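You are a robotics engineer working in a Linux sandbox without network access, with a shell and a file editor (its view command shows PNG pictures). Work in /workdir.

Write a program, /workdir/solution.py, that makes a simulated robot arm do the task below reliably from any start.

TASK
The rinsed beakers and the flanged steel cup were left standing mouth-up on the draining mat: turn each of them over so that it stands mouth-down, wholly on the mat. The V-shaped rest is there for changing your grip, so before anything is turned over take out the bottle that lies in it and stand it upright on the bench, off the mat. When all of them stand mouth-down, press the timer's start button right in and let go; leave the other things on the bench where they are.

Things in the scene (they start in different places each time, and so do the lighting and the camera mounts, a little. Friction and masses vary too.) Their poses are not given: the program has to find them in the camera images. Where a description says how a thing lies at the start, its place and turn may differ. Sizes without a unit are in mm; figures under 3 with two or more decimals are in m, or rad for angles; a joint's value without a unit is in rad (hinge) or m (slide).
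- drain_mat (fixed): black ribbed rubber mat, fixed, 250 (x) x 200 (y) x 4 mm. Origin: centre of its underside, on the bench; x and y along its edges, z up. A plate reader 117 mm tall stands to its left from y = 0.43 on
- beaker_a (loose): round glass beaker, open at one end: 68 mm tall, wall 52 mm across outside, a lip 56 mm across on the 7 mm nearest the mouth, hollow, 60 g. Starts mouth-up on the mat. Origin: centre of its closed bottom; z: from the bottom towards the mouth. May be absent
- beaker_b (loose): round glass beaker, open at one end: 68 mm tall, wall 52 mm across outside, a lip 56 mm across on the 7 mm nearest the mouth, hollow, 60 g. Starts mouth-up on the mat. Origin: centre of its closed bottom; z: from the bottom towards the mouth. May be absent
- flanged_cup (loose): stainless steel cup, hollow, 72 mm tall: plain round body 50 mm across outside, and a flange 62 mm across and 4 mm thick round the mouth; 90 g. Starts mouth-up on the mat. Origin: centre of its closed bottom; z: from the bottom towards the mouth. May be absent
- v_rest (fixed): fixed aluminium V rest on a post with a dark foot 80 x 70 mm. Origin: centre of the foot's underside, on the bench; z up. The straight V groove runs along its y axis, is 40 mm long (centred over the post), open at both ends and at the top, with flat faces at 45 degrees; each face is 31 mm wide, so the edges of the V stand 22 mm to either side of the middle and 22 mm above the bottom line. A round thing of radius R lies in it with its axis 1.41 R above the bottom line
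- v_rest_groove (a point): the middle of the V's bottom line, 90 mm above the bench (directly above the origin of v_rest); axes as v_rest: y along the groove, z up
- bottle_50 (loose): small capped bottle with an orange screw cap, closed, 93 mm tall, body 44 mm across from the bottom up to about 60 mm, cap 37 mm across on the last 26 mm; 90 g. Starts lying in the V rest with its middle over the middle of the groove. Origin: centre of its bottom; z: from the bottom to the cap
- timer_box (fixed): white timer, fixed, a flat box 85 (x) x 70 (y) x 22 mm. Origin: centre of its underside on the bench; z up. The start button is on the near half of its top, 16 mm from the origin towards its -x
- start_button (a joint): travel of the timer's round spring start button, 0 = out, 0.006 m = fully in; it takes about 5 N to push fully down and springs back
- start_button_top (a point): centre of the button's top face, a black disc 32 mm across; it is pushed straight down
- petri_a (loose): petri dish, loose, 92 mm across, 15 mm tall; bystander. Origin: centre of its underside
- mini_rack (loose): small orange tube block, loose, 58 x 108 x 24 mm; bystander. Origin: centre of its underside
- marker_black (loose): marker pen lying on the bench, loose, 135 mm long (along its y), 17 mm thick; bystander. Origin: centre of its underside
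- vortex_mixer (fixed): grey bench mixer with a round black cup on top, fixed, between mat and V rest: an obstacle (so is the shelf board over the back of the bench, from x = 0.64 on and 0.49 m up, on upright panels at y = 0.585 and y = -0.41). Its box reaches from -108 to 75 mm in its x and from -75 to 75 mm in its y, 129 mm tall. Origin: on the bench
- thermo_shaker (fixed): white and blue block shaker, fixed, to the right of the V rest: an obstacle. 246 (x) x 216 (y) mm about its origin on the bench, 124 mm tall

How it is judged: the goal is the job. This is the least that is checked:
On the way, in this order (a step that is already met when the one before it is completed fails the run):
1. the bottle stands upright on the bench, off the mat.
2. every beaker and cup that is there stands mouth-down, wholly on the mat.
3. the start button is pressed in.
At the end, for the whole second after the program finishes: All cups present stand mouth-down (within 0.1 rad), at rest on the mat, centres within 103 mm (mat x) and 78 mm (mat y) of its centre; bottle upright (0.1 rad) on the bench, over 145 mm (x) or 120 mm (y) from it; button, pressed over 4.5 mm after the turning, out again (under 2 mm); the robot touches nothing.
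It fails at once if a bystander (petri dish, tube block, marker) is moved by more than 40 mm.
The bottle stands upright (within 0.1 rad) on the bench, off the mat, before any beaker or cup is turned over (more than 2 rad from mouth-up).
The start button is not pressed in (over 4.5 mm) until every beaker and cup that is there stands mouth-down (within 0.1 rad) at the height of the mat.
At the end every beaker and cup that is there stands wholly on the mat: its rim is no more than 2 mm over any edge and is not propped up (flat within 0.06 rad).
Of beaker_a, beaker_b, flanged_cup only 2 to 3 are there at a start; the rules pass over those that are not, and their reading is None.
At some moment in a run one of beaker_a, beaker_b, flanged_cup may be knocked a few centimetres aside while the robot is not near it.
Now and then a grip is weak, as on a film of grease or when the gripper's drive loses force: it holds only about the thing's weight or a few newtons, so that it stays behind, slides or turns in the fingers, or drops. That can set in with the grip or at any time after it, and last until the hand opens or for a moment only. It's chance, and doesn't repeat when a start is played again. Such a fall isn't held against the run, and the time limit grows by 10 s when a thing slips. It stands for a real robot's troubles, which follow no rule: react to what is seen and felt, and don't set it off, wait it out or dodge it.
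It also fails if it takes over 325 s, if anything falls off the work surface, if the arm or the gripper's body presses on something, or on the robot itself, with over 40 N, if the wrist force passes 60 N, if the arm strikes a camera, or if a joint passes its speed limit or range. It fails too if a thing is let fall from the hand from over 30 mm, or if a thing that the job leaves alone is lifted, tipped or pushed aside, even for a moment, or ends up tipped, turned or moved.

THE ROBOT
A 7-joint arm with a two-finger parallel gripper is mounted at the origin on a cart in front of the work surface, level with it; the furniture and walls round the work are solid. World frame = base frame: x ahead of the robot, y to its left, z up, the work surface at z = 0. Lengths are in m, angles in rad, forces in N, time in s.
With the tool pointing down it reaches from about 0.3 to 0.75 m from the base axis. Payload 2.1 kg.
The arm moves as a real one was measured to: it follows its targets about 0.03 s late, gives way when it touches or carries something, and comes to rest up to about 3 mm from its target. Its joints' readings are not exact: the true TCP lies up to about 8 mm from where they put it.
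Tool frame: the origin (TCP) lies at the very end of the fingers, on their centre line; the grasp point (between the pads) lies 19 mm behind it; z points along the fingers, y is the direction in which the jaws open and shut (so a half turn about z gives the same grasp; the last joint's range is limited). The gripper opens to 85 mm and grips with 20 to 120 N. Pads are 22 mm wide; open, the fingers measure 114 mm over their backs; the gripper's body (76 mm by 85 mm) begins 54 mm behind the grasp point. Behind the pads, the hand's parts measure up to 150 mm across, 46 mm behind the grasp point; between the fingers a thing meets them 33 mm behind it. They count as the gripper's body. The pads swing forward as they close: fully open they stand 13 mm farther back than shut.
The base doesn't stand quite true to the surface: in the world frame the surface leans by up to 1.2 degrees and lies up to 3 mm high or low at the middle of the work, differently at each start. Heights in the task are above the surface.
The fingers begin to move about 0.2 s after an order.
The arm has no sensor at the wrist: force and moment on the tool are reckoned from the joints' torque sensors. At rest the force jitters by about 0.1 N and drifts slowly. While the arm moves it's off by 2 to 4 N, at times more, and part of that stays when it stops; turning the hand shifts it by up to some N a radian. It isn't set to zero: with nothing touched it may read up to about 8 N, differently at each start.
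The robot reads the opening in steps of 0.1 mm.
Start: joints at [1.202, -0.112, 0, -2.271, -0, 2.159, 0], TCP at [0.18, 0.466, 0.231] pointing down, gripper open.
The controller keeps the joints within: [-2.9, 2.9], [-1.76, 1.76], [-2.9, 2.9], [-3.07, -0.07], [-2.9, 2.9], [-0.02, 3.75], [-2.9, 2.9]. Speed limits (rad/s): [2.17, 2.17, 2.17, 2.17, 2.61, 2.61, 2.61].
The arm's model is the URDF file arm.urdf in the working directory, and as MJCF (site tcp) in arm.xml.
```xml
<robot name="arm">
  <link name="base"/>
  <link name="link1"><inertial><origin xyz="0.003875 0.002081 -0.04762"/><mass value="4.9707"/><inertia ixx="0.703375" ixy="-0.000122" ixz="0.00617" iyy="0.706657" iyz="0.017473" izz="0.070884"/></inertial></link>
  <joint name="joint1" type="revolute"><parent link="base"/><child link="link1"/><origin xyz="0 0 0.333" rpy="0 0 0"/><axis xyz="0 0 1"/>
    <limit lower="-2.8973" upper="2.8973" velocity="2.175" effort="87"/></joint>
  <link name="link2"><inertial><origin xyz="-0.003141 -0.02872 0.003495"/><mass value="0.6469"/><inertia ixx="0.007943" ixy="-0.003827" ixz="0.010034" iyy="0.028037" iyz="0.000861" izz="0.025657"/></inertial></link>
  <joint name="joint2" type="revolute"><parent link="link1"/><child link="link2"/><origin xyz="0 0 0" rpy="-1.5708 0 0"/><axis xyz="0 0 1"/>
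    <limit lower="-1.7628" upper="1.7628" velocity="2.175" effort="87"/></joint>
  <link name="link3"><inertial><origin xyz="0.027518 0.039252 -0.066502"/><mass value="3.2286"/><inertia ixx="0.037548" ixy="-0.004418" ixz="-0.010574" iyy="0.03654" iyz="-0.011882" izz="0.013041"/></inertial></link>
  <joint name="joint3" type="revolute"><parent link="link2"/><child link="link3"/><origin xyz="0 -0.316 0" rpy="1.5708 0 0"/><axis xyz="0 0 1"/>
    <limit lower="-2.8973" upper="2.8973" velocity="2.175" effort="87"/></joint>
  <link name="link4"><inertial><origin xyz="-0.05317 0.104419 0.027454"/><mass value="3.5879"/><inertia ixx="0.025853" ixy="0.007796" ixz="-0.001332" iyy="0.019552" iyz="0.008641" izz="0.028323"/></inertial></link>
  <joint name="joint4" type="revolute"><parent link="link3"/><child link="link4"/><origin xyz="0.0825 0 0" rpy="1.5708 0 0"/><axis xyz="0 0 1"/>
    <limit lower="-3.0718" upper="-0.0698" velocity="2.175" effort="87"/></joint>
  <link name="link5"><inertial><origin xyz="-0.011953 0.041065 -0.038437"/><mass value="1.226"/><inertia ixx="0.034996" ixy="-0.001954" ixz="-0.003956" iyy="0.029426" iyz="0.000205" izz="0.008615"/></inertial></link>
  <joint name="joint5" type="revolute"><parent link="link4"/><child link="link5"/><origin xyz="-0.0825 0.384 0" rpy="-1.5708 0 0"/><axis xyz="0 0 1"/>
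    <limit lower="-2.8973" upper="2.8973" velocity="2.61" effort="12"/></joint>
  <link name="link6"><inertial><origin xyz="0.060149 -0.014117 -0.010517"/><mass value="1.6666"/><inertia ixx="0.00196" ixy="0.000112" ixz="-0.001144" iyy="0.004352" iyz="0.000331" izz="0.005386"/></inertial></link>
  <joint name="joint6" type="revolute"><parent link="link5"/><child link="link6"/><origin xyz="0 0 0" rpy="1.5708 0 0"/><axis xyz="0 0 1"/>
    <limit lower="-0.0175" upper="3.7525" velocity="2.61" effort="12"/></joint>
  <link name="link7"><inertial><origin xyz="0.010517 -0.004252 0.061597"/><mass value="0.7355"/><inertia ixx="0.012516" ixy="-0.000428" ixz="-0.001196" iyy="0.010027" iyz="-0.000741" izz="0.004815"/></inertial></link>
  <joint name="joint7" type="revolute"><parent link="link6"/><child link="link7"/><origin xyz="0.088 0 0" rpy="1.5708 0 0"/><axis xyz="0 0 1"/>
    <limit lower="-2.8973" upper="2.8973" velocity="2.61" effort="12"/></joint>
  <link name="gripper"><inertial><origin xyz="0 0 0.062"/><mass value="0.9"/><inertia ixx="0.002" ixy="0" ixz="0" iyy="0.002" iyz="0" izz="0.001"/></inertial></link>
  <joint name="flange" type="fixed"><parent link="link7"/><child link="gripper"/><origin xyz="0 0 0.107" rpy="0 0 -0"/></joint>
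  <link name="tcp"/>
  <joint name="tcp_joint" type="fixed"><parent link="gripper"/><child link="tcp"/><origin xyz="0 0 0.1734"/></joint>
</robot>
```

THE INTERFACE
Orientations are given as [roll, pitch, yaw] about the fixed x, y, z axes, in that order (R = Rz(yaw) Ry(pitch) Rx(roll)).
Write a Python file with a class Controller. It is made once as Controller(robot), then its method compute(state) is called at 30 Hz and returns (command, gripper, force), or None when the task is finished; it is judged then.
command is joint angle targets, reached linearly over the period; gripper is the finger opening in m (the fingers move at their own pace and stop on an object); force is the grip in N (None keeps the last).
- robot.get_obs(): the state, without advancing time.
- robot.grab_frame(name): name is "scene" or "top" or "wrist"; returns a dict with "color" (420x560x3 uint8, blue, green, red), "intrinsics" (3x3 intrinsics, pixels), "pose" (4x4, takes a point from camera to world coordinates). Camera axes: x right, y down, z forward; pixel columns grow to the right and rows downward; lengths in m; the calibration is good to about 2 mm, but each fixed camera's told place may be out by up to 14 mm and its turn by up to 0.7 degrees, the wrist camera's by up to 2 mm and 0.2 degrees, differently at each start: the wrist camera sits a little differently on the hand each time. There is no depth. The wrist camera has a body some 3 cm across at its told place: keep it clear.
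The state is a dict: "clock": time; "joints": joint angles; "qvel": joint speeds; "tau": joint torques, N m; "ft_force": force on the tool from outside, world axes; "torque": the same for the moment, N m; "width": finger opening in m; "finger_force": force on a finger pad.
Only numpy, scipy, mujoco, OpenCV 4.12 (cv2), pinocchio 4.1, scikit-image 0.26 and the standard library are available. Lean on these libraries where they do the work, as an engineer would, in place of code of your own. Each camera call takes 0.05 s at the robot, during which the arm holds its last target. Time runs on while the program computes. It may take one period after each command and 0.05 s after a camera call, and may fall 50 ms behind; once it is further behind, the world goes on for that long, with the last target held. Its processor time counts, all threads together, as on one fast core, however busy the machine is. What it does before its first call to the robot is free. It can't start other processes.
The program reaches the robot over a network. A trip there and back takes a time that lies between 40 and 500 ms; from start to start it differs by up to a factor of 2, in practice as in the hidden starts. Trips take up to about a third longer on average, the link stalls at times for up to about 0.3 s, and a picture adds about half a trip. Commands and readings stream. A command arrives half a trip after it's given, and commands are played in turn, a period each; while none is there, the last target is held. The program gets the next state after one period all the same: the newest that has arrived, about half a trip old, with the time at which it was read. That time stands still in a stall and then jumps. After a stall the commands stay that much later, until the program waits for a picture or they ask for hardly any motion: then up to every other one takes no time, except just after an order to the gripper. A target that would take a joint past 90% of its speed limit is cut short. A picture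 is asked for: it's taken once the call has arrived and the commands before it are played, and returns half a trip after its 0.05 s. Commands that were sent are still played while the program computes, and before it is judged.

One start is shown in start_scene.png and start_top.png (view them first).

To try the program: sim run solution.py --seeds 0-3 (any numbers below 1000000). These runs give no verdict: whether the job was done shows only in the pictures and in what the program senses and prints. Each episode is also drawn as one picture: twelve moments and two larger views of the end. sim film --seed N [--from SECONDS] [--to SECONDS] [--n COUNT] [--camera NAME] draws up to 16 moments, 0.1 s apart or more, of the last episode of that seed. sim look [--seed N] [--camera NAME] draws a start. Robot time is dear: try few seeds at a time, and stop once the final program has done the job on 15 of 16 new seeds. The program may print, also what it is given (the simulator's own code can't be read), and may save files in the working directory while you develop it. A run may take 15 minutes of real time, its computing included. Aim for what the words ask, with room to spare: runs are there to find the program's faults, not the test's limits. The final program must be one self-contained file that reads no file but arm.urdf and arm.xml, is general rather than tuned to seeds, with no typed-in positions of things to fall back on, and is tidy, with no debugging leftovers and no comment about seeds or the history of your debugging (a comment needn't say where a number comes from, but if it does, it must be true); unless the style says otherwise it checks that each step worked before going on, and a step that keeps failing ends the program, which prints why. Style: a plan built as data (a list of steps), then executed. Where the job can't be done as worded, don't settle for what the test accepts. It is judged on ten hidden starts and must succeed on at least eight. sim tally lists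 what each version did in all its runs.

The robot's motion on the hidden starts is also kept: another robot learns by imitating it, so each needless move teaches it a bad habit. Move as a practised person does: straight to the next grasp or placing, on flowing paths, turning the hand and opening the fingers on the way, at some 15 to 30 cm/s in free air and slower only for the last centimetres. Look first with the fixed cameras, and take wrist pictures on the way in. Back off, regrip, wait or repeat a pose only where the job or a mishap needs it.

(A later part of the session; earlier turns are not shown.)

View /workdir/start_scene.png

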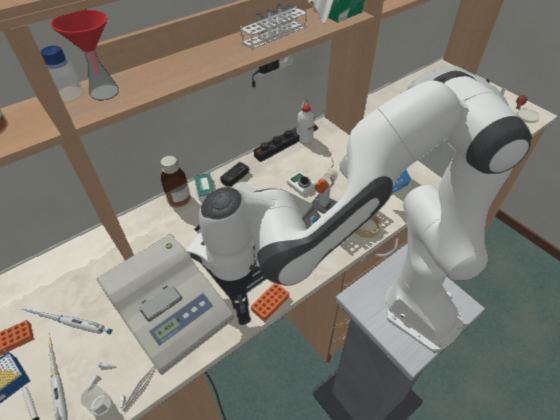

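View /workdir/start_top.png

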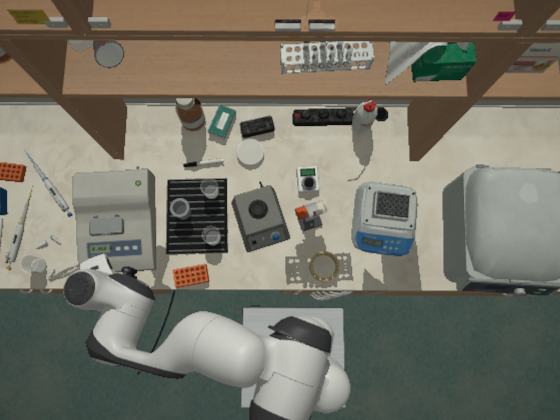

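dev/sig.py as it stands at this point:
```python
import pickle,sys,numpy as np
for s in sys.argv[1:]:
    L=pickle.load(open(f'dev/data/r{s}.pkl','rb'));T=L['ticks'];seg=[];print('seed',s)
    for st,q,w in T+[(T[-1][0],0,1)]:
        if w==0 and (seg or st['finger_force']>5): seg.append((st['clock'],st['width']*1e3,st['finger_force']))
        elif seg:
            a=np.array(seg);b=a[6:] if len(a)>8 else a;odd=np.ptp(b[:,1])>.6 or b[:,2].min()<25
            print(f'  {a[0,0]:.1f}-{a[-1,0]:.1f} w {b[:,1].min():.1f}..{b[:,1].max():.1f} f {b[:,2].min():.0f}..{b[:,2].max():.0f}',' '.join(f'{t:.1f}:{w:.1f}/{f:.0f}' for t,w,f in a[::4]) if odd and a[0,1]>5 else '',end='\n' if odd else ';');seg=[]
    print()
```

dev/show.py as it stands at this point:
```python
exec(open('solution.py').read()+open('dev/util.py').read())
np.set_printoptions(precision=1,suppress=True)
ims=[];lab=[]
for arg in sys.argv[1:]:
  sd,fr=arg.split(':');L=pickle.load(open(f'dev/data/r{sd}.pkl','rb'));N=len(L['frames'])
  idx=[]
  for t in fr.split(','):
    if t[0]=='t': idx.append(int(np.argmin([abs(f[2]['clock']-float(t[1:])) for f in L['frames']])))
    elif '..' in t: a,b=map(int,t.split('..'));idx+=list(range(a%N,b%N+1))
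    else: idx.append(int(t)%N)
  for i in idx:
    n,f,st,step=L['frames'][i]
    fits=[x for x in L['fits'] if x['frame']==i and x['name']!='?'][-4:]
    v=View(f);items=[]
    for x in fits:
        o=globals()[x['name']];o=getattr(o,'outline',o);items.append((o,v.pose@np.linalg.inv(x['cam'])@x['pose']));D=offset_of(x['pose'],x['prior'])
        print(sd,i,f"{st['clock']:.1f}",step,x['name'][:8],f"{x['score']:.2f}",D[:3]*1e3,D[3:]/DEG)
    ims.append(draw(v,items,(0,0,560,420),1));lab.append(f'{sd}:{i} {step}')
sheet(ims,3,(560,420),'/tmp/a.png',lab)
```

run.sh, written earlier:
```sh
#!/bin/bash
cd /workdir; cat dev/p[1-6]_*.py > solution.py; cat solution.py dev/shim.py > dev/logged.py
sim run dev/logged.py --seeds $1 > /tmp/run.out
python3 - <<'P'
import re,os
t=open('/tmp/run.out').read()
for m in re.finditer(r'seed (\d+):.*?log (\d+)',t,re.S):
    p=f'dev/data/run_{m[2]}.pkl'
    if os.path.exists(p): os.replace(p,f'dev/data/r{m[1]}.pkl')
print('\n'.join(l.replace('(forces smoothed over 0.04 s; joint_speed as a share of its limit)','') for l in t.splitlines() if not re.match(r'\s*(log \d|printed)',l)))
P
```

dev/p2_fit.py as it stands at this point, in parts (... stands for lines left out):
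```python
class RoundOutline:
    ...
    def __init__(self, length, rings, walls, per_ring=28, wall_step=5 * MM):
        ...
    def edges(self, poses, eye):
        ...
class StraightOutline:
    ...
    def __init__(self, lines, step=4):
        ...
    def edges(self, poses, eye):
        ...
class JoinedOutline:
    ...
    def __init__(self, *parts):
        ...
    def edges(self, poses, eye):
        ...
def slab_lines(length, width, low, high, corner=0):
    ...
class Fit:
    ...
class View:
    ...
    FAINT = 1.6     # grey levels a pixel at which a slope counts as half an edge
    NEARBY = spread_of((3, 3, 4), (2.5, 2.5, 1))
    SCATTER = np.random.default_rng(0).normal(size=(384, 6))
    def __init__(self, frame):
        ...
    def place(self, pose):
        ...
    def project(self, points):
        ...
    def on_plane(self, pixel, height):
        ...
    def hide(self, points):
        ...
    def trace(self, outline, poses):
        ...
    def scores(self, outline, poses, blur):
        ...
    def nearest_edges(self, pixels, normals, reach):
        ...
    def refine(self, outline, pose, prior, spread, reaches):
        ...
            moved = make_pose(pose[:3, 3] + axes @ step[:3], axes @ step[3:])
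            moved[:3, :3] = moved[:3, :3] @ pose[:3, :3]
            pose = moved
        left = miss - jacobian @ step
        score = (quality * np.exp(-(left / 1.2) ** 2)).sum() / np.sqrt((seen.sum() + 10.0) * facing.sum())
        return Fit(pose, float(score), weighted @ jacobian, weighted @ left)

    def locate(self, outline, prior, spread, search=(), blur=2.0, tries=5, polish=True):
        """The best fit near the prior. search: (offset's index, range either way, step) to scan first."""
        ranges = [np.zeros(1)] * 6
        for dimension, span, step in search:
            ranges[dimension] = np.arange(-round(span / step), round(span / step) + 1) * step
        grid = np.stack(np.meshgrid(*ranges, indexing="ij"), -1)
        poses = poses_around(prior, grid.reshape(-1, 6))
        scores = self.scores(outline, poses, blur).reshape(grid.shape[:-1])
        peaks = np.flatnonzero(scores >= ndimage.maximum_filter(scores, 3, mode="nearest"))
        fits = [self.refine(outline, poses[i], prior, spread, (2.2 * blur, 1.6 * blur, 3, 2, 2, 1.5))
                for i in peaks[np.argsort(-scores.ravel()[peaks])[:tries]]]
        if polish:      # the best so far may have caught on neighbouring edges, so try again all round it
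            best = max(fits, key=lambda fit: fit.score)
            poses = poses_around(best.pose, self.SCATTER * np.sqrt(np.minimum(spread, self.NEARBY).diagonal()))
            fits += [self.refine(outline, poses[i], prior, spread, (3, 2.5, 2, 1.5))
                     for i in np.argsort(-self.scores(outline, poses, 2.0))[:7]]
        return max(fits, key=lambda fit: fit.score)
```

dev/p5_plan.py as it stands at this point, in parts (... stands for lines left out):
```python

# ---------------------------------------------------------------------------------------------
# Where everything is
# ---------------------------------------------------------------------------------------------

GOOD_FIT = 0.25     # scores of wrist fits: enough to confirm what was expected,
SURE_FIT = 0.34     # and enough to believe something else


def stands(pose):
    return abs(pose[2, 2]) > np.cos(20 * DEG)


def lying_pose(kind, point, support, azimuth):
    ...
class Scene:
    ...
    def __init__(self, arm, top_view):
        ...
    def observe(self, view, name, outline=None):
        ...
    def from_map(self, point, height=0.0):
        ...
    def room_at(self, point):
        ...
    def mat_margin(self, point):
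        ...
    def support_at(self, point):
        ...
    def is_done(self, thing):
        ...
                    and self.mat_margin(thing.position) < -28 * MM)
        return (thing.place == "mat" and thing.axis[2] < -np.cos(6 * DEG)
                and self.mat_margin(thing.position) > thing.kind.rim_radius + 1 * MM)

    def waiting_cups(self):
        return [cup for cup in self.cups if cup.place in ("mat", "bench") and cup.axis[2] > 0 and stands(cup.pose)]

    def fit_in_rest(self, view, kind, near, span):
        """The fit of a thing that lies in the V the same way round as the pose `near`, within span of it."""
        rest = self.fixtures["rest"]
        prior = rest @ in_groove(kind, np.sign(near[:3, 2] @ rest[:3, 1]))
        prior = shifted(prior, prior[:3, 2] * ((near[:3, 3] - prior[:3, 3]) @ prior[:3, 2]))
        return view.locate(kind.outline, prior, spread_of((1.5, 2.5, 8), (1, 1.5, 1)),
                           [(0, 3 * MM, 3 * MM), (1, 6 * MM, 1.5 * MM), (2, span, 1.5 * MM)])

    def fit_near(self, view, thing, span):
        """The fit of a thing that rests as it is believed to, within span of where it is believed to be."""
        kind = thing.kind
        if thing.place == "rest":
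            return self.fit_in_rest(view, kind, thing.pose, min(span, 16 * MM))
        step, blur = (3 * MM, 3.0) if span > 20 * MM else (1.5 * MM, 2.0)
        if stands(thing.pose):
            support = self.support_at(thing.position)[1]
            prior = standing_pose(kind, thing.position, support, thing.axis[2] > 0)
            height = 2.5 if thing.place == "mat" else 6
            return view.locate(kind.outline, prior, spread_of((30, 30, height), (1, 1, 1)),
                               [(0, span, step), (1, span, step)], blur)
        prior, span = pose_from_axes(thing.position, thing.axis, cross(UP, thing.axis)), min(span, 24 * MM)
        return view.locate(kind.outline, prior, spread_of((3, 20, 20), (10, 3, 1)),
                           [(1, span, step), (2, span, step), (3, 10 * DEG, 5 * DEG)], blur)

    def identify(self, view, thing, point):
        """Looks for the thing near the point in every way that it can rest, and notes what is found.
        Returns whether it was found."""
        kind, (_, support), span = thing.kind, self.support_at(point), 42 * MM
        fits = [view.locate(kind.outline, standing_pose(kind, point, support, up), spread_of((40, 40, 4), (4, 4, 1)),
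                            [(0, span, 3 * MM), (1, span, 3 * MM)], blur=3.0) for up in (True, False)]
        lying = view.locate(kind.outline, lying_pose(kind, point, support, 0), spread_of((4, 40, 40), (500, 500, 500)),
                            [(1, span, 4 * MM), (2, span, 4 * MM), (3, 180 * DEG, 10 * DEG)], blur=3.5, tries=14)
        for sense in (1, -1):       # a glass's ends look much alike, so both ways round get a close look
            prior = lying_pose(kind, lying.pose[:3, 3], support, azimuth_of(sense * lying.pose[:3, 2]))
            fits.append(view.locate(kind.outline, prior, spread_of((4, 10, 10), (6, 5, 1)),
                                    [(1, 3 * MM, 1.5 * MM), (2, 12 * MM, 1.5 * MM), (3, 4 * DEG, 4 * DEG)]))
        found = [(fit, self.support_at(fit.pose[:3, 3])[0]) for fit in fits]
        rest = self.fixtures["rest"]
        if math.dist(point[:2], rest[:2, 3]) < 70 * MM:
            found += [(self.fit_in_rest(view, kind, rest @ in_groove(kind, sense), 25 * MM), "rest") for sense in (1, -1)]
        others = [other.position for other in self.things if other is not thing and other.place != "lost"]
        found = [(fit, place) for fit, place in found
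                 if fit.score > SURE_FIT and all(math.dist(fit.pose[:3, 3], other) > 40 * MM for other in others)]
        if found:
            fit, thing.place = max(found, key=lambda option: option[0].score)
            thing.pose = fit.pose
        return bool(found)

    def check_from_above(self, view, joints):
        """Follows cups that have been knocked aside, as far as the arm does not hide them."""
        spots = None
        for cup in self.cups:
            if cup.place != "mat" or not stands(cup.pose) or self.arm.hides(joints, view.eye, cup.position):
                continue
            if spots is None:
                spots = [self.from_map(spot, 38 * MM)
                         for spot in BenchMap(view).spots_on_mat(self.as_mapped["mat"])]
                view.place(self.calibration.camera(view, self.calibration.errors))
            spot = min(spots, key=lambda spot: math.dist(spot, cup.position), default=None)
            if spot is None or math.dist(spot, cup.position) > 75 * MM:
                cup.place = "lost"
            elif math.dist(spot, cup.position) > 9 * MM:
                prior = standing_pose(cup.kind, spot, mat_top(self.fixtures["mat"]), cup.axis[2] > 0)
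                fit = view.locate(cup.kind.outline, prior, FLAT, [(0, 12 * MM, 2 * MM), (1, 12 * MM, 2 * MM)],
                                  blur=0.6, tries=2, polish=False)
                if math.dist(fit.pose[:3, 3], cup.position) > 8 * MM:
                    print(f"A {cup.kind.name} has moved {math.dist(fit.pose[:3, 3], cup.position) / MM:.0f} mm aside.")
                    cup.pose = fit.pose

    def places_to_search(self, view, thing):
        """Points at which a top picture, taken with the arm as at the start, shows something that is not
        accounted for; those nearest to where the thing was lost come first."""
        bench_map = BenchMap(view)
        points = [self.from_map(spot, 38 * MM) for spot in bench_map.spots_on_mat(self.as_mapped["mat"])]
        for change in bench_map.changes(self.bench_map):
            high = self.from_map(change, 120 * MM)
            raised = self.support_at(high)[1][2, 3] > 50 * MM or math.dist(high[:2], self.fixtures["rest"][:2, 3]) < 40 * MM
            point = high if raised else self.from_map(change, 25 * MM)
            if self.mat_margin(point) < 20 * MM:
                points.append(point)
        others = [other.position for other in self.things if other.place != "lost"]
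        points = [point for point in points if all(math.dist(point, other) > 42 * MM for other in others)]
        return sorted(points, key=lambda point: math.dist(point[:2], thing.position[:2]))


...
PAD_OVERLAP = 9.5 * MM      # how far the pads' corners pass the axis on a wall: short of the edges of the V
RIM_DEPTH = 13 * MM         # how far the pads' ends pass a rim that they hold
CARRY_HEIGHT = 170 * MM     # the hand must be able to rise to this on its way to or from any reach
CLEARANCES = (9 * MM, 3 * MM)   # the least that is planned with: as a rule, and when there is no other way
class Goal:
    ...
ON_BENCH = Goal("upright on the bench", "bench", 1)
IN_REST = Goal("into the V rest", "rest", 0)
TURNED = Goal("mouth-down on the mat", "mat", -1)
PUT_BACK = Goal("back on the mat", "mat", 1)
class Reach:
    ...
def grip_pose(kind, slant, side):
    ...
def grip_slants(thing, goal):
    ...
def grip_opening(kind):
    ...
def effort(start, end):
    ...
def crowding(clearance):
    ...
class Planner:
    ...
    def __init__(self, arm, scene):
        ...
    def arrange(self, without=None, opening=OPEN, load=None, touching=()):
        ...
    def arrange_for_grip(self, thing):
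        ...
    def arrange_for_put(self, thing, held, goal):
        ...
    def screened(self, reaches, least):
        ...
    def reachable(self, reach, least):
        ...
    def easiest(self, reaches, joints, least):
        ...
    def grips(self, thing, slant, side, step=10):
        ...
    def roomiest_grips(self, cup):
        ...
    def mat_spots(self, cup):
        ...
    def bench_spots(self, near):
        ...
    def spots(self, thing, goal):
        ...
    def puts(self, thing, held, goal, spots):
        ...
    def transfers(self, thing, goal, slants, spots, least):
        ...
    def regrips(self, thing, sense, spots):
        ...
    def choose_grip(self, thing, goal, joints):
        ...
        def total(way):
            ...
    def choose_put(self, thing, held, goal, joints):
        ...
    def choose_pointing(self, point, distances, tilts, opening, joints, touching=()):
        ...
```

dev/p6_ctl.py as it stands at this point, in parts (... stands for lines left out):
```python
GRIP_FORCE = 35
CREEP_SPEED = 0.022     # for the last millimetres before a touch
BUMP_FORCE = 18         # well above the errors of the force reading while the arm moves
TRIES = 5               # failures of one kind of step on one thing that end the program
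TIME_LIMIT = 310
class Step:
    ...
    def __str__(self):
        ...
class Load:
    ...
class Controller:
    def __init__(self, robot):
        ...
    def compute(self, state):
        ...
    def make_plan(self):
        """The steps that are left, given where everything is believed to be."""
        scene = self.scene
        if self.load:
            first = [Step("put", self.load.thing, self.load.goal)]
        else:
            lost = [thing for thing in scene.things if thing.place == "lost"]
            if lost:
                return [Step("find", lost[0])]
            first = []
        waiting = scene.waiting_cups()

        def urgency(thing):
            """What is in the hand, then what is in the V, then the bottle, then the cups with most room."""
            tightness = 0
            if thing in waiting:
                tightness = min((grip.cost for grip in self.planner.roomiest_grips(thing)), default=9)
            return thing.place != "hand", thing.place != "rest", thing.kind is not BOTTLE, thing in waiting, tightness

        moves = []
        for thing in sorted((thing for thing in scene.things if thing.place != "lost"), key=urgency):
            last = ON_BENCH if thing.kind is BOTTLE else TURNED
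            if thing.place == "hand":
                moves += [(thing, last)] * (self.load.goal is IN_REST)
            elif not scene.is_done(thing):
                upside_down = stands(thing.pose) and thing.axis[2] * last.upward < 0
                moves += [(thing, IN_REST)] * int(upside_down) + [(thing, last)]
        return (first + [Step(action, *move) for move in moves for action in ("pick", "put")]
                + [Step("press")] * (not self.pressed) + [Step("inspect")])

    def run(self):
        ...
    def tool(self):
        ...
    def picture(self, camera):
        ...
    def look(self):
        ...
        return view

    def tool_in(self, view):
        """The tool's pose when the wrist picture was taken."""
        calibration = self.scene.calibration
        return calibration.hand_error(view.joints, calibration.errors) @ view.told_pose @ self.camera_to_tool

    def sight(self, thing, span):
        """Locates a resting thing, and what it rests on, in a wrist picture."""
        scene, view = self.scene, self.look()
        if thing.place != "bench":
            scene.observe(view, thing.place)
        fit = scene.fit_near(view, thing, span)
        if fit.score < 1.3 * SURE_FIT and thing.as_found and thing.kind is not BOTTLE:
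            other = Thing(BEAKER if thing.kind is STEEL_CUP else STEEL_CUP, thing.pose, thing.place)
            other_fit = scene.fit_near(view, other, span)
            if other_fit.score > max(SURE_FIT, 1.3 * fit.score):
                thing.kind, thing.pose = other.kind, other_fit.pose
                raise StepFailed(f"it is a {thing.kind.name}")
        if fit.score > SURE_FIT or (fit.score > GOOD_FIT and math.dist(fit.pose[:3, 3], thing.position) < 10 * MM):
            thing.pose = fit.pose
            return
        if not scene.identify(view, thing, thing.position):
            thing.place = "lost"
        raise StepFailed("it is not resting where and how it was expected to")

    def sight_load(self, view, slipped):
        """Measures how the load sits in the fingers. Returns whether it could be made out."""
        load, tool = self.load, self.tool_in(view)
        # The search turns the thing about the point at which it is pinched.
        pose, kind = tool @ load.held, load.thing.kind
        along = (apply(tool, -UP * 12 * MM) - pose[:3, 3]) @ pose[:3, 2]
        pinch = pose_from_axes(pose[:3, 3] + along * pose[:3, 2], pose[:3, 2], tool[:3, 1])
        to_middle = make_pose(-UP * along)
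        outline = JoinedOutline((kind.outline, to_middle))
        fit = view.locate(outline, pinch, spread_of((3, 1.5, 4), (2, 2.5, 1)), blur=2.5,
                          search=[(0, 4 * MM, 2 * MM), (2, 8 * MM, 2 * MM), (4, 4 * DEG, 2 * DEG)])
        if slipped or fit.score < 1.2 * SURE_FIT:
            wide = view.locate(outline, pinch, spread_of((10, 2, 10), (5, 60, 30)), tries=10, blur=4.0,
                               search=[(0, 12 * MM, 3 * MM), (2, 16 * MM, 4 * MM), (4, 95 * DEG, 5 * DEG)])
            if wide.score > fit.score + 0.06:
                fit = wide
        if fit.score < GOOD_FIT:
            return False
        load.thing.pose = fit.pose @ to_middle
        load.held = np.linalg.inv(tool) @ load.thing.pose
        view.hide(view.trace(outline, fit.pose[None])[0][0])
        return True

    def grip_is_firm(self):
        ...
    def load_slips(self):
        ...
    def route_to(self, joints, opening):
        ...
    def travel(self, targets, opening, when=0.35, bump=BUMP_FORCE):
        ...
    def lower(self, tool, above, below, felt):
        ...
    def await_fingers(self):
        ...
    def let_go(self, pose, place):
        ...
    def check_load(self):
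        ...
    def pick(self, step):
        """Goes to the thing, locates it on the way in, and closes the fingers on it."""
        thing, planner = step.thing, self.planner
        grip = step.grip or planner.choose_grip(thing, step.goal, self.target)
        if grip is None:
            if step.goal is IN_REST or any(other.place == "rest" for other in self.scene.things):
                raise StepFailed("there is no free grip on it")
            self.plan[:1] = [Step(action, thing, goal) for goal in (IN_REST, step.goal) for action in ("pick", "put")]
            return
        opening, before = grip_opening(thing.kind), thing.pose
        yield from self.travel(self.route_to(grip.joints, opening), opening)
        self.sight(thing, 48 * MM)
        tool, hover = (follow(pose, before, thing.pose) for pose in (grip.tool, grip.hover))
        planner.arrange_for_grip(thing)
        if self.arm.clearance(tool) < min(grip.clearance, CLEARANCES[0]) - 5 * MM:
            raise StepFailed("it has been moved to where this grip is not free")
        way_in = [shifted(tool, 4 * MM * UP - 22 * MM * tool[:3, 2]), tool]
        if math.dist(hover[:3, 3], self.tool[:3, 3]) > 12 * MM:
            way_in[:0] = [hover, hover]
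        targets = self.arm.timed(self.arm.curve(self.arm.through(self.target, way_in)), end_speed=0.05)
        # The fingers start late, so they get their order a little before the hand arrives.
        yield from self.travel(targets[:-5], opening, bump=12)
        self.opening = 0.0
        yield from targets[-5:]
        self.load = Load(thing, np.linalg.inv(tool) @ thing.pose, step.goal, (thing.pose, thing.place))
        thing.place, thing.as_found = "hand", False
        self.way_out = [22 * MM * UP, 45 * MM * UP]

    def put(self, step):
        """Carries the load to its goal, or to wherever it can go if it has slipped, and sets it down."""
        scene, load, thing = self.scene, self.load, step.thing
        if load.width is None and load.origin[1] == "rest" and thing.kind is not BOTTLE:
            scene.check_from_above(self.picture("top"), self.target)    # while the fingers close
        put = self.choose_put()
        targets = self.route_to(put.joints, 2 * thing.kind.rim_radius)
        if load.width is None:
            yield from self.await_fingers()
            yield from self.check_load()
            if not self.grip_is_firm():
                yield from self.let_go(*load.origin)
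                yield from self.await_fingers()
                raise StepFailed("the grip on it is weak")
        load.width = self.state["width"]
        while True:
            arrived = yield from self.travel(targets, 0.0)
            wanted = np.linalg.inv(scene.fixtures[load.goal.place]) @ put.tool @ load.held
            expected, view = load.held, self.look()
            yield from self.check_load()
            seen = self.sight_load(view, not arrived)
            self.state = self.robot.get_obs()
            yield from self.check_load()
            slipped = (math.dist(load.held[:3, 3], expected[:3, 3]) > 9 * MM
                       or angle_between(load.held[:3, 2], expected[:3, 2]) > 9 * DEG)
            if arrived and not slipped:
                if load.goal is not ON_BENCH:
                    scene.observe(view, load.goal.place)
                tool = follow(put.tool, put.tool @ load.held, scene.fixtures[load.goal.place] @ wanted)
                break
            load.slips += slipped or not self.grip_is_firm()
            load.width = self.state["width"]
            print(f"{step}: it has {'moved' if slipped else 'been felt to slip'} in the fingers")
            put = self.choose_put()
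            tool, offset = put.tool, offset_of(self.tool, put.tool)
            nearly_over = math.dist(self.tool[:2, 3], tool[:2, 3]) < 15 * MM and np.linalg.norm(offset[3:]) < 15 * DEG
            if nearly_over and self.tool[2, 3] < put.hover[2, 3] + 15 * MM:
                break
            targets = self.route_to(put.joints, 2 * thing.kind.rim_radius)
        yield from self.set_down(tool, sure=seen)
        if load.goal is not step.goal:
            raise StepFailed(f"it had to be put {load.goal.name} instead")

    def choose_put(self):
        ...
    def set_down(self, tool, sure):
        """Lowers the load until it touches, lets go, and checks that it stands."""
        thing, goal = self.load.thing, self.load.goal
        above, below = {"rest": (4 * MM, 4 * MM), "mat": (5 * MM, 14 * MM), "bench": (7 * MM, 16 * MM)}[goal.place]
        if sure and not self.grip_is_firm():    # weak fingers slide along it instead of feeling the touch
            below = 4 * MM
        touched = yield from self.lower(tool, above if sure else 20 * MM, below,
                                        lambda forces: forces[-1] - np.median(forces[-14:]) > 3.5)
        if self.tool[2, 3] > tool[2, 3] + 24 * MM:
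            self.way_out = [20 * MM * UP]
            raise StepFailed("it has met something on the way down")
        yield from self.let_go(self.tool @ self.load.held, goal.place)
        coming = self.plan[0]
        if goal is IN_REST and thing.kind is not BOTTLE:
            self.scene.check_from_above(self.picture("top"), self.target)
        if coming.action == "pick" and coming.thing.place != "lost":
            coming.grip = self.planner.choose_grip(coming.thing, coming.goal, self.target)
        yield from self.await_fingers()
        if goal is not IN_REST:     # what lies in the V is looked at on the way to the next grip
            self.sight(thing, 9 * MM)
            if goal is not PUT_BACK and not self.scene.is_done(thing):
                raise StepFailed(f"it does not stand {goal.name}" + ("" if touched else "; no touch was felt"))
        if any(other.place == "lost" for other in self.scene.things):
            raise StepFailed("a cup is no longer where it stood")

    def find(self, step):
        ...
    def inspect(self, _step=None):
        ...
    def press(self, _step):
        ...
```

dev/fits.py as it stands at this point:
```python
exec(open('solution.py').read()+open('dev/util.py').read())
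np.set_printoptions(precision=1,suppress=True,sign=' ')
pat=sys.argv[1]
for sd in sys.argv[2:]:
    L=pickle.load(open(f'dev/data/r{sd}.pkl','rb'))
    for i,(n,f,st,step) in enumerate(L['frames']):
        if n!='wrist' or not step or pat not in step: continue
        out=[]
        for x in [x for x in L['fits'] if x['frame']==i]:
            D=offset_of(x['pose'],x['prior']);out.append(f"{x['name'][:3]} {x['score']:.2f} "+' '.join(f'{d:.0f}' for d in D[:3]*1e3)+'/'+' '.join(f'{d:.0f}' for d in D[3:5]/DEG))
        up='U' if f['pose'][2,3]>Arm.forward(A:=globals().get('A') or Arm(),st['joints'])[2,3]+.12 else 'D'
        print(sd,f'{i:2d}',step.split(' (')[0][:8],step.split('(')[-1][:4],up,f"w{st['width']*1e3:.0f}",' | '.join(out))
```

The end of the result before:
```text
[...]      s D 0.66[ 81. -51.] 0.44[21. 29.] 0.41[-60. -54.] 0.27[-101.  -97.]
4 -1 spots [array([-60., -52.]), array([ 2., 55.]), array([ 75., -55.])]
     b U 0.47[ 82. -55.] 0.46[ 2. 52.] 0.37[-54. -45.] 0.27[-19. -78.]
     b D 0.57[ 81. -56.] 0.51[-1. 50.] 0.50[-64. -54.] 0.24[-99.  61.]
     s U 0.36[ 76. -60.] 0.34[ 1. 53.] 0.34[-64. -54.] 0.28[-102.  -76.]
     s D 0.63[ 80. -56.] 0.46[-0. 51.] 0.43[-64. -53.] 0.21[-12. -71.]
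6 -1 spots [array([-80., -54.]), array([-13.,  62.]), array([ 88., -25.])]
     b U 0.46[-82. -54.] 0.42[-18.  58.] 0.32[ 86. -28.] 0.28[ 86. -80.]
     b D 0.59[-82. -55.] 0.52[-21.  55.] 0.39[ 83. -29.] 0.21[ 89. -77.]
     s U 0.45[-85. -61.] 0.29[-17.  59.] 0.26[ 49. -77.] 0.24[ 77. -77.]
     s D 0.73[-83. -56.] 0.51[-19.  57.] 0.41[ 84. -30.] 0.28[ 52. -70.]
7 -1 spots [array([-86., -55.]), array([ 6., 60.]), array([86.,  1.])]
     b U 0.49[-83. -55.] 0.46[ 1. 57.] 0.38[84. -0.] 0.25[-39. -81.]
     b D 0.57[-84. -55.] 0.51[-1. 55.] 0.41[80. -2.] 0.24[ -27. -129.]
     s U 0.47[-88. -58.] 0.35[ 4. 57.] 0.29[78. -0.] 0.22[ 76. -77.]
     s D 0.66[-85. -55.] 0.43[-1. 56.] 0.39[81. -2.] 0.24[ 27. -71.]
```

```bash
cd /workdir && python3 - <<'P'
p='dev/p2_fit.py';s=open(p).read()
s=s.replace('''tries=5, polish=True):
        """The best fit near the prior. search: (offset's index, range either way, step) to scan first."""''','''tries=5, polish=True, taken=()):
        """The best fit near the prior. search: (offset's index, range either way, step) to scan first;
        taken: the positions of other things, which the scan passes over."""''')
s=s.replace('''        scores = self.scores(outline, poses, blur).reshape(grid.shape[:-1])
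''','''        scores = self.scores(outline, poses, blur)
        for position in taken:
            scores -= np.linalg.norm(poses[:, :3, 3] - position, axis=1) < 40 * MM
        scores = scores.reshape(grid.shape[:-1])
''')
open(p,'w').write(s)
p='dev/p5_plan.py';s=open(p).read()
s=s.replace('''SURE_FIT = 0.34     # and enough to believe something else
''','''SURE_FIT = 0.34     # enough to believe something else,
CLEAR_FIT = 0.42    # and enough to look no further
KNOCK = 66 * MM     # how far from its place a cup is looked for
''')
s=s.replace('''    def fit_in_rest(''','''    def others(self, thing):
        """The positions of the other things that rest somewhere."""
        return [other.position for other in self.things if other is not thing and other.place not in ("hand", "lost")]

    def fit_in_rest(''')
s=s.replace('''            return view.locate(kind.outline, prior, spread_of((30, 30, height), (1, 1, 1)),
                               [(0, span, step), (1, span, step)], blur)''','''            lean = 3 if abs(self.mat_margin(thing.position)) < kind.radius else 1   # over the mat's edge
            return view.locate(kind.outline, prior, spread_of((30, 30, height), (lean, lean, 1)),
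                               [(0, span, step), (1, span, step)], blur, taken=self.others(thing))''')
i=s.index("    def identify(");j=s.index("    def places_to_search(")
s=s[:i]+'''    def identify(self, view, thing, point):
        """Looks for the thing near the point in every way that it can rest, and notes what is found.
        Returns whether it was found."""
        kind, (_, support), span, taken = thing.kind, self.support_at(point), 42 * MM, self.others(thing)
        fits = [view.locate(kind.outline, standing_pose(kind, point, support, up), spread_of((40, 40, 4), (4, 4, 1)),
                            [(0, span, 3 * MM), (1, span, 3 * MM)], blur=3.0, taken=taken) for up in (True, False)]
        lying = view.locate(kind.outline, lying_pose(kind, point, support, 0), spread_of((4, 40, 40), (500, 500, 500)),
                            [(1, span, 4 * MM), (2, span, 4 * MM), (3, 180 * DEG, 10 * DEG)],
                            blur=3.5, tries=14, taken=taken)
        for sense in (1, -1):       # a glass's ends look much alike, so both ways round get a close look
            prior = lying_pose(kind, lying.pose[:3, 3], support, azimuth_of(sense * lying.pose[:3, 2]))
            fits.append(view.locate(kind.outline, prior, spread_of((4, 10, 10), (6, 5, 1)),
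                                    [(1, 3 * MM, 1.5 * MM), (2, 12 * MM, 1.5 * MM), (3, 4 * DEG, 4 * DEG)]))
        found = [(fit, self.support_at(fit.pose[:3, 3])[0]) for fit in fits]
        rest = self.fixtures["rest"]
        if math.dist(point[:2], rest[:2, 3]) < 70 * MM:
            found += [(self.fit_in_rest(view, kind, rest @ in_groove(kind, sense), 25 * MM), "rest")
                      for sense in (1, -1)]
        found = [(fit, place) for fit, place in found
                 if fit.score > SURE_FIT and all(math.dist(fit.pose[:3, 3], other) > 40 * MM for other in taken)]
        if found:
            fit, thing.place = max(found, key=lambda option: option[0].score)
            thing.pose = fit.pose
        return bool(found)

    def check_from_above(self, view, joints):
        """Follows cups that have been knocked aside, as far as the arm does not hide them. Returns
        whether there was one."""
        shown = [cup for cup in self.cups
                 if cup.place == "mat" and stands(cup.pose) and not self.arm.hides(joints, view.eye, cup.position)]
        if not shown:
            return False
        spots = [self.from_map(spot, 38 * MM) for spot in BenchMap(view).spots_on_mat(self.as_mapped["mat"])]
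        view.place(self.calibration.camera(view, self.calibration.errors))
        knocked = False
        for cup in shown:
            if all(math.dist(spot, cup.position) > 9 * MM for spot in spots):
                prior = standing_pose(cup.kind, cup.position, mat_top(self.fixtures["mat"]), cup.axis[2] > 0)
                here = view.refine(cup.kind.outline, prior, prior, FLAT, (1.5, 1.5))
                fit = view.locate(cup.kind.outline, prior, FLAT, [(0, KNOCK, 2.5 * MM), (1, KNOCK, 2.5 * MM)],
                                  blur=0.6, polish=False, taken=self.others(cup))
                if here.score > 0.3 and here.score > fit.score - 0.05:
                    continue
                print(f"A {cup.kind.name} is no longer where it stood.")
                knocked = True
                if fit.score > 0.3:
                    cup.pose = fit.pose
                else:
                    cup.place = "lost"
        return knocked

'''+s[j:]
s=s.replace('''        others = [other.position for other in self.things if other.place != "lost"]
        points = [point for point in points if all(math.dist(point, other) > 42 * MM for other in others)]''','''        points = [point for point in points if all(math.dist(point, other) > 42 * MM for other in self.others(thing))]''')
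open(p,'w').write(s)

p='dev/p6_ctl.py';s=open(p).read()
s=s.replace('''        if self.load:
            first = [Step("put", self.load.thing, self.load.goal)]
        else:
            lost = [thing for thing in scene.things if thing.place == "lost"]
            if lost:
                return [Step("find", lost[0])]
            first = []
        waiting''','''        first = [Step("put", self.load.thing, self.load.goal)] if self.load else []
        lost = [thing for thing in scene.things if thing.place == "lost"]
        if lost:
            return [*first, Step("find", lost[0])]
        waiting''')
s=s.replace('''sorted((thing for thing in scene.things if thing.place != "lost"), key=urgency)''','sorted(scene.things, key=urgency)')
s=s.replace('''    def sight(self, thing, span):
        """Locates a resting thing, and what it rests on, in a wrist picture."""''','''    def sight(self, thing, spans):
        """Locates a resting thing, and what it rests on, in a wrist picture. It is looked for within
        each of the spans in turn until it is clearly seen."""''')
s=s.replace('''        fit = scene.fit_near(view, thing, span)
        if fit.score < 1.3 * SURE_FIT and thing.as_found''','''        fit = Fit(thing.pose)
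        for span in spans:
            if fit.score < CLEAR_FIT:
                fit = max(fit, scene.fit_near(view, thing, span), key=lambda fit: fit.score)
        if fit.score < CLEAR_FIT and thing.as_found''')
s=s.replace("scene.fit_near(view, other, span)","scene.fit_near(view, other, spans[0])")
s=s.replace("1.2 * SURE_FIT","CLEAR_FIT")
s=s.replace("self.sight(thing, 48 * MM)","self.sight(thing, (16 * MM,) if thing.place == \"rest\" else (12 * MM, KNOCK))").replace("self.sight(thing, 9 * MM)","self.sight(thing, (9 * MM,))")
s=s.replace('''            scene.check_from_above(self.picture("top"), self.target)    # while the fingers close
''','''            if scene.check_from_above(self.picture("top"), self.target):    # while the fingers close
                self.plan = self.make_plan()[1:]
''')
s=s.replace('''        coming = self.plan[0]
        if goal is IN_REST and thing.kind is not BOTTLE:
            self.scene.check_from_above(self.picture("top"), self.target)
        if coming.action == "pick" and coming.thing.place != "lost":
''','''        if goal is IN_REST and self.scene.check_from_above(self.picture("top"), self.target):
            self.plan = self.make_plan()
        coming = self.plan[0]
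        if coming.action == "pick":
''')
s=s.replace('''        if any(other.place == "lost" for other in self.scene.things):
            raise StepFailed("a cup is no longer where it stood")
''','')
open(p,'w').write(s)
p='dev/p5_plan.py';s=open(p).read()
s=s.replace("thing.pose, min(span, 16 * MM))","thing.pose, span)");open(p,'w').write(s)
P
echo "dict(n=[1,2,3,4],t=(0.5,2.6),ticks=9,gap=0.012)" > dev/inject; dev/run.sh 12-14
```

```text
seed 12: ran (70.68 s, 4.16 s of it while the program computed)
  peaks : {'wrist_N': 11.36, 'joint_speed': 0.64}
    23.2 INJECT 2 1.3 [393.  84. 168.]
    23.8 put beaker (mouth-down on the mat): it has dropped from the fingers
    58.2 put beaker (mouth-down on the mat): it has been felt to slip in the fingers
    68.8 Done: the bottle is upright, the cups are mouth-down on the mat and the button was pressed.
    touch T+1.4 T+0.7 T-0.5 T+0.4 T+0.3 T+0.4 T-5.2
seed 13: ran (66.73 s, 2.7 s of it while the program computed)
  peaks : {'wrist_N': 17.56, 'joint_speed': 0.67}
    40.8 INJECT 4 2.6 [463. 342. 108.]
    54.4 A beaker is no longer where it stood.
    64.9 Done: the bottle is upright, the cups are mouth-down on the mat and the button was pressed.
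    touch T+1.5 T+0.4 T+0.0 T-0.3 T+11.1 T-0.1 T+1.0 T-5.6
seed 14: ran (32.62 s, 2.48 s of it while the program computed)
  peaks : {'wrist_N': 8.7, 'joint_speed': 0.54}
    5.1 put bottle (upright on the bench): it has moved in the fingers
    22.9 INJECT 2 1.4 [414.   1. 174.]
    23.4 put steel cup (mouth-down on the mat): it has moved in the fingers
    23.9 put steel cup (mouth-down on the mat): it has dropped from the fingers
    29.8 pick steel cup (into the V rest): there is no free grip on it
    29.8 pick steel cup (into the V rest): there is no free grip on it
    29.8 pick steel cup (into the V rest): there is no free grip on it
    29.8 pick steel cup (into the V rest): there is no free grip on it
    29.8 Stopped: pick steel cup (into the V rest) has failed 5 times, the last time because there is no free grip on it
    touch T+6.2 T+5.3
seed 12 drawn, picture: /workdir/pics/film_42_12.png
seed 13 drawn, picture: /workdir/pics/film_42_13.png
seed 14 drawn, picture: /workdir/pics/film_42_14.png
3 run
```

```bash
cd /workdir && python3 dev/sig.py 14; python3 dev/fits.py '' 14;  python3 dev/show.py 14:3,4,-3,-2,-1 12:t30 >/dev/null
```

View /tmp/a.png

```text
seed 14
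  4.6-8.5 w 35.4..36.9 f 9..36 4.6:36.9/10 4.7:36.0/36 4.8:36.0/36 5.0:36.9/11 5.1:36.9/9 5.5:35.4/35 5.6:35.4/35 5.8:35.4/35 5.9:35.4/35 6.0:35.4/35 6.2:35.4/35 6.3:35.4/35 6.4:35.4/35 6.6:35.4/35 6.7:35.4/35 6.8:35.4/35 7.0:35.4/35 7.1:35.4/35 7.2:35.4/35 7.6:35.4/35 7.7:35.4/35 7.8:35.4/35 8.0:35.4/35 8.1:35.4/35 8.2:35.4/35 8.4:35.4/35 8.5:35.4/35
  13.0-17.0 w 59.6..59.6 f 40..40 ;  21.4-22.9 w 59.7..59.7 f 41..41 ;
14  2 pick bot upri U w60 FUL 0.54 5 -13 2/0 -1 | BOT 0.55 -0 0 -1/0 -0
14  3 put bott upri U w35 BOT 0.31 -9 -2 4/-2 9 | BOT 0.50 -13 -2 -2/-1 15
14  4 put bott upri D w35 BOT 0.55 0 0 -0/0 0
14  5 put bott upri D w60 BOT 0.45 -1 1 4/-1 -1
14  6 pick ste into U w78 MAT 0.52 11 -4 -3/-1 -1 | STE 0.57 0 -1 -2/0 0
14  7 put stee into D w60 STE 0.39 -0 -0 0/0 0 | STE 0.46 -3 0 2/1 5 | RES 0.48 -0 -1 -0/-0 0
14  9 pick ste mout U w78 RES 0.19 1 -2 1/-0 -0 | STE 0.62 1 1 1/-0 0
14 11 put stee mout D w66 STE 0.10 2 0 -4/-0 0 | STE 0.26 12 -0 6/0 94
14 12 put stee mout D w0 
14 14 find ste find U w85 STE 0.15 30 -4 0/-2 1 | STE 0.20 24 3 0/-2 -3 | STE 0.52 0 11 -6/-160 78 | STE 0.53 0 0 0/0 4 | STE 0.43 -1 -0 -0/0 -4 | STE 0.37 -0 -1 -17/0 -0 | STE 0.31 -0 -1 17/0 -0
```

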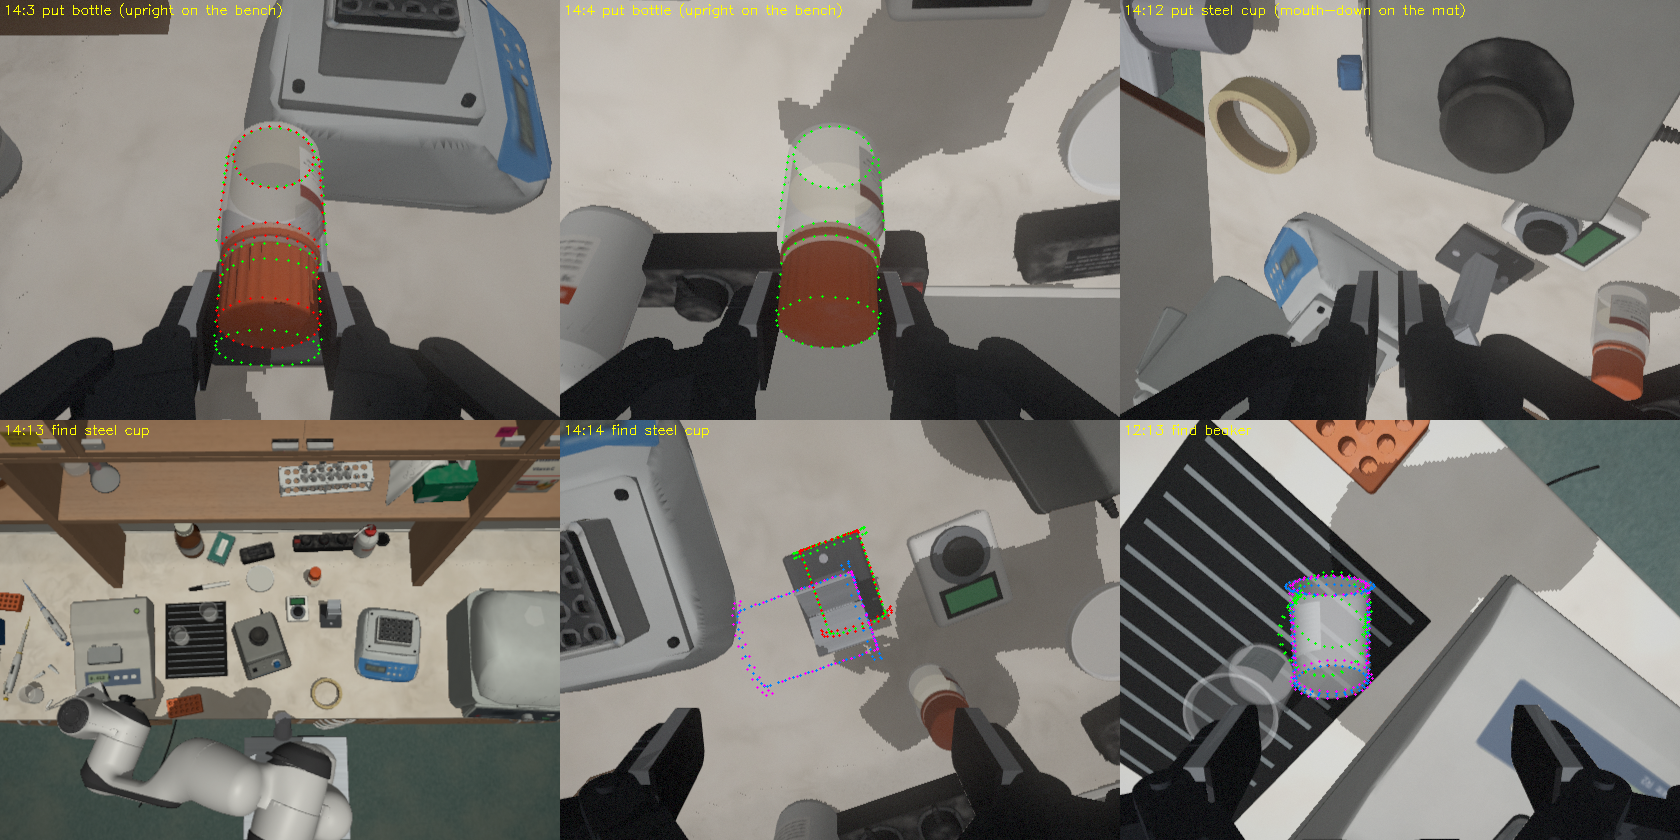

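```bash
cd /workdir && python3 dev/fits.py 'find' 12; python3 dev/fits.py 'pick beak' 12; cat > /tmp/fp.py <<'P'
exec(open('solution.py').read()+open('dev/util.py').read())
A=Arm();L=pickle.load(open('dev/data/r14.pkl','rb'));S=Scene(A,View(L['frames'][1][1]))
log=[];ol=View.locate
def loc(s,*a,**k): f=ol(s,*a,**k);log.append(f.score);return f
View.locate=loc
for fr in (14,12):
  x=[x for x in L['fits'] if x['frame']==14][0]
  v=View(L['frames'][fr][1])
  for px in ((280,180),(400,140),(250,330),(330,60),(150,130),(450,280)):
    p=v.on_plane(px,.025);print(fr,px,end=' ')
    for kind in (BEAKER,STEEL_CUP,BOTTLE):
        log.clear();th=Thing(kind,np.eye(4),'lost');S.identify(v,th,p);print(kind.name[:3],' '.join(f'{s:.2f}' for s in log[:2]+log[3:]),end=' | ')
    print()
P
python3 /tmp/fp.py
```

```text
12 12 find bea find U w85 BEA 0.17 -13 -42 -1/1 -2 | BEA 0.17 -11 11 0/-2 4 | BEA 0.27 0 1 -1/1 -1 | BEA 0.28 1 -1 0/0 -1 | BEA 0.28 1 1 2/0 2
12 13 find bea find U w85 BEA 0.24 29 -28 -0/-1 1 | BEA 0.22 28 28 0/-1 3 | BEA 0.50 -2 -20 36/139 -0 | BEA 0.49 -2 -0 -0/-3 -0 | BEA 0.46 1 -0 -0/-2 5
12  5 pick bea into D w72 MAT 0.66 -4 2 -3/0 0 | BEA 0.65 -3 -2 1/0 -0
12  8 pick bea mout U w72 RES 0.50 5 -8 1/-1 -0 | BEA 0.43 -0 0 3/0 0
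12 14 pick bea into D w72 MAT 0.50 2 -1 2/0 -0 | BEA 0.52 1 0 -0/-0 -1
12 17 pick bea mout U w72 RES 0.55 0 -0 -0/0 0 | BEA 0.45 -1 0 4/0 0
12 21 pick bea into D w72 MAT 0.61 -0 -1 1/-0 -0 | BEA 0.59 1 -0 1/0 -0
12 24 pick bea mout U w72 RES 0.52 0 -0 1/0 -0 | BEA 0.48 1 0 1/0 1
14 (280, 180) bea 0.18 0.22 0.41 0.45 0.17 0.22 | ste 0.18 0.22 0.58 0.43 0.25 0.26 | bot 0.17 0.26 0.39 0.29 0.23 0.18 | 
14 (400, 140) bea 0.27 0.25 0.34 0.38 | ste 0.23 0.28 0.56 0.42 | bot 0.28 0.46 0.28 0.21 | 
14 (250, 330) bea 0.15 0.10 0.15 0.14 | ste 0.16 0.15 0.23 0.21 | bot 0.16 0.12 0.10 0.08 | 
14 (330, 60) bea 0.11 0.10 0.22 0.18 | ste 0.07 0.14 0.40 0.28 | bot 0.11 0.14 0.24 0.11 | 
14 (150, 130) bea 0.12 0.16 0.31 0.28 | ste 0.15 0.19 0.36 0.35 | bot 0.15 0.16 0.34 0.31 | 
14 (450, 280) bea 0.14 0.16 0.24 0.20 | ste 0.16 0.21 0.37 0.27 | bot 0.12 0.14 0.25 0.16 | 
12 (280, 180) bea 0.09 0.10 0.08 0.09 | ste 0.11 0.11 0.21 0.22 | bot 0.07 0.09 0.10 0.08 | 
12 (400, 140) bea 0.14 0.19 0.17 0.10 | ste 0.20 0.16 0.25 0.21 | bot 0.19 0.18 0.14 0.09 | 
12 (250, 330) bea 0.11 0.09 0.15 0.15 | ste 0.11 0.10 0.23 0.15 | bot 0.10 0.11 0.10 0.07 | 
12 (330, 60) bea 0.14 0.18 0.15 0.12 | ste 0.10 0.20 0.28 0.25 | bot 0.24 0.19 0.20 0.13 | 
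12 (150, 130) bea 0.16 0.17 0.24 0.20 | ste 0.22 0.19 0.29 0.26 | bot 0.15 0.17 0.30 0.27 | 
12 (450, 280) bea 0.18 0.22 0.20 0.21 | ste 0.17 0.23 0.35 0.25 | bot 0.31 0.31 0.19 0.13 |
```

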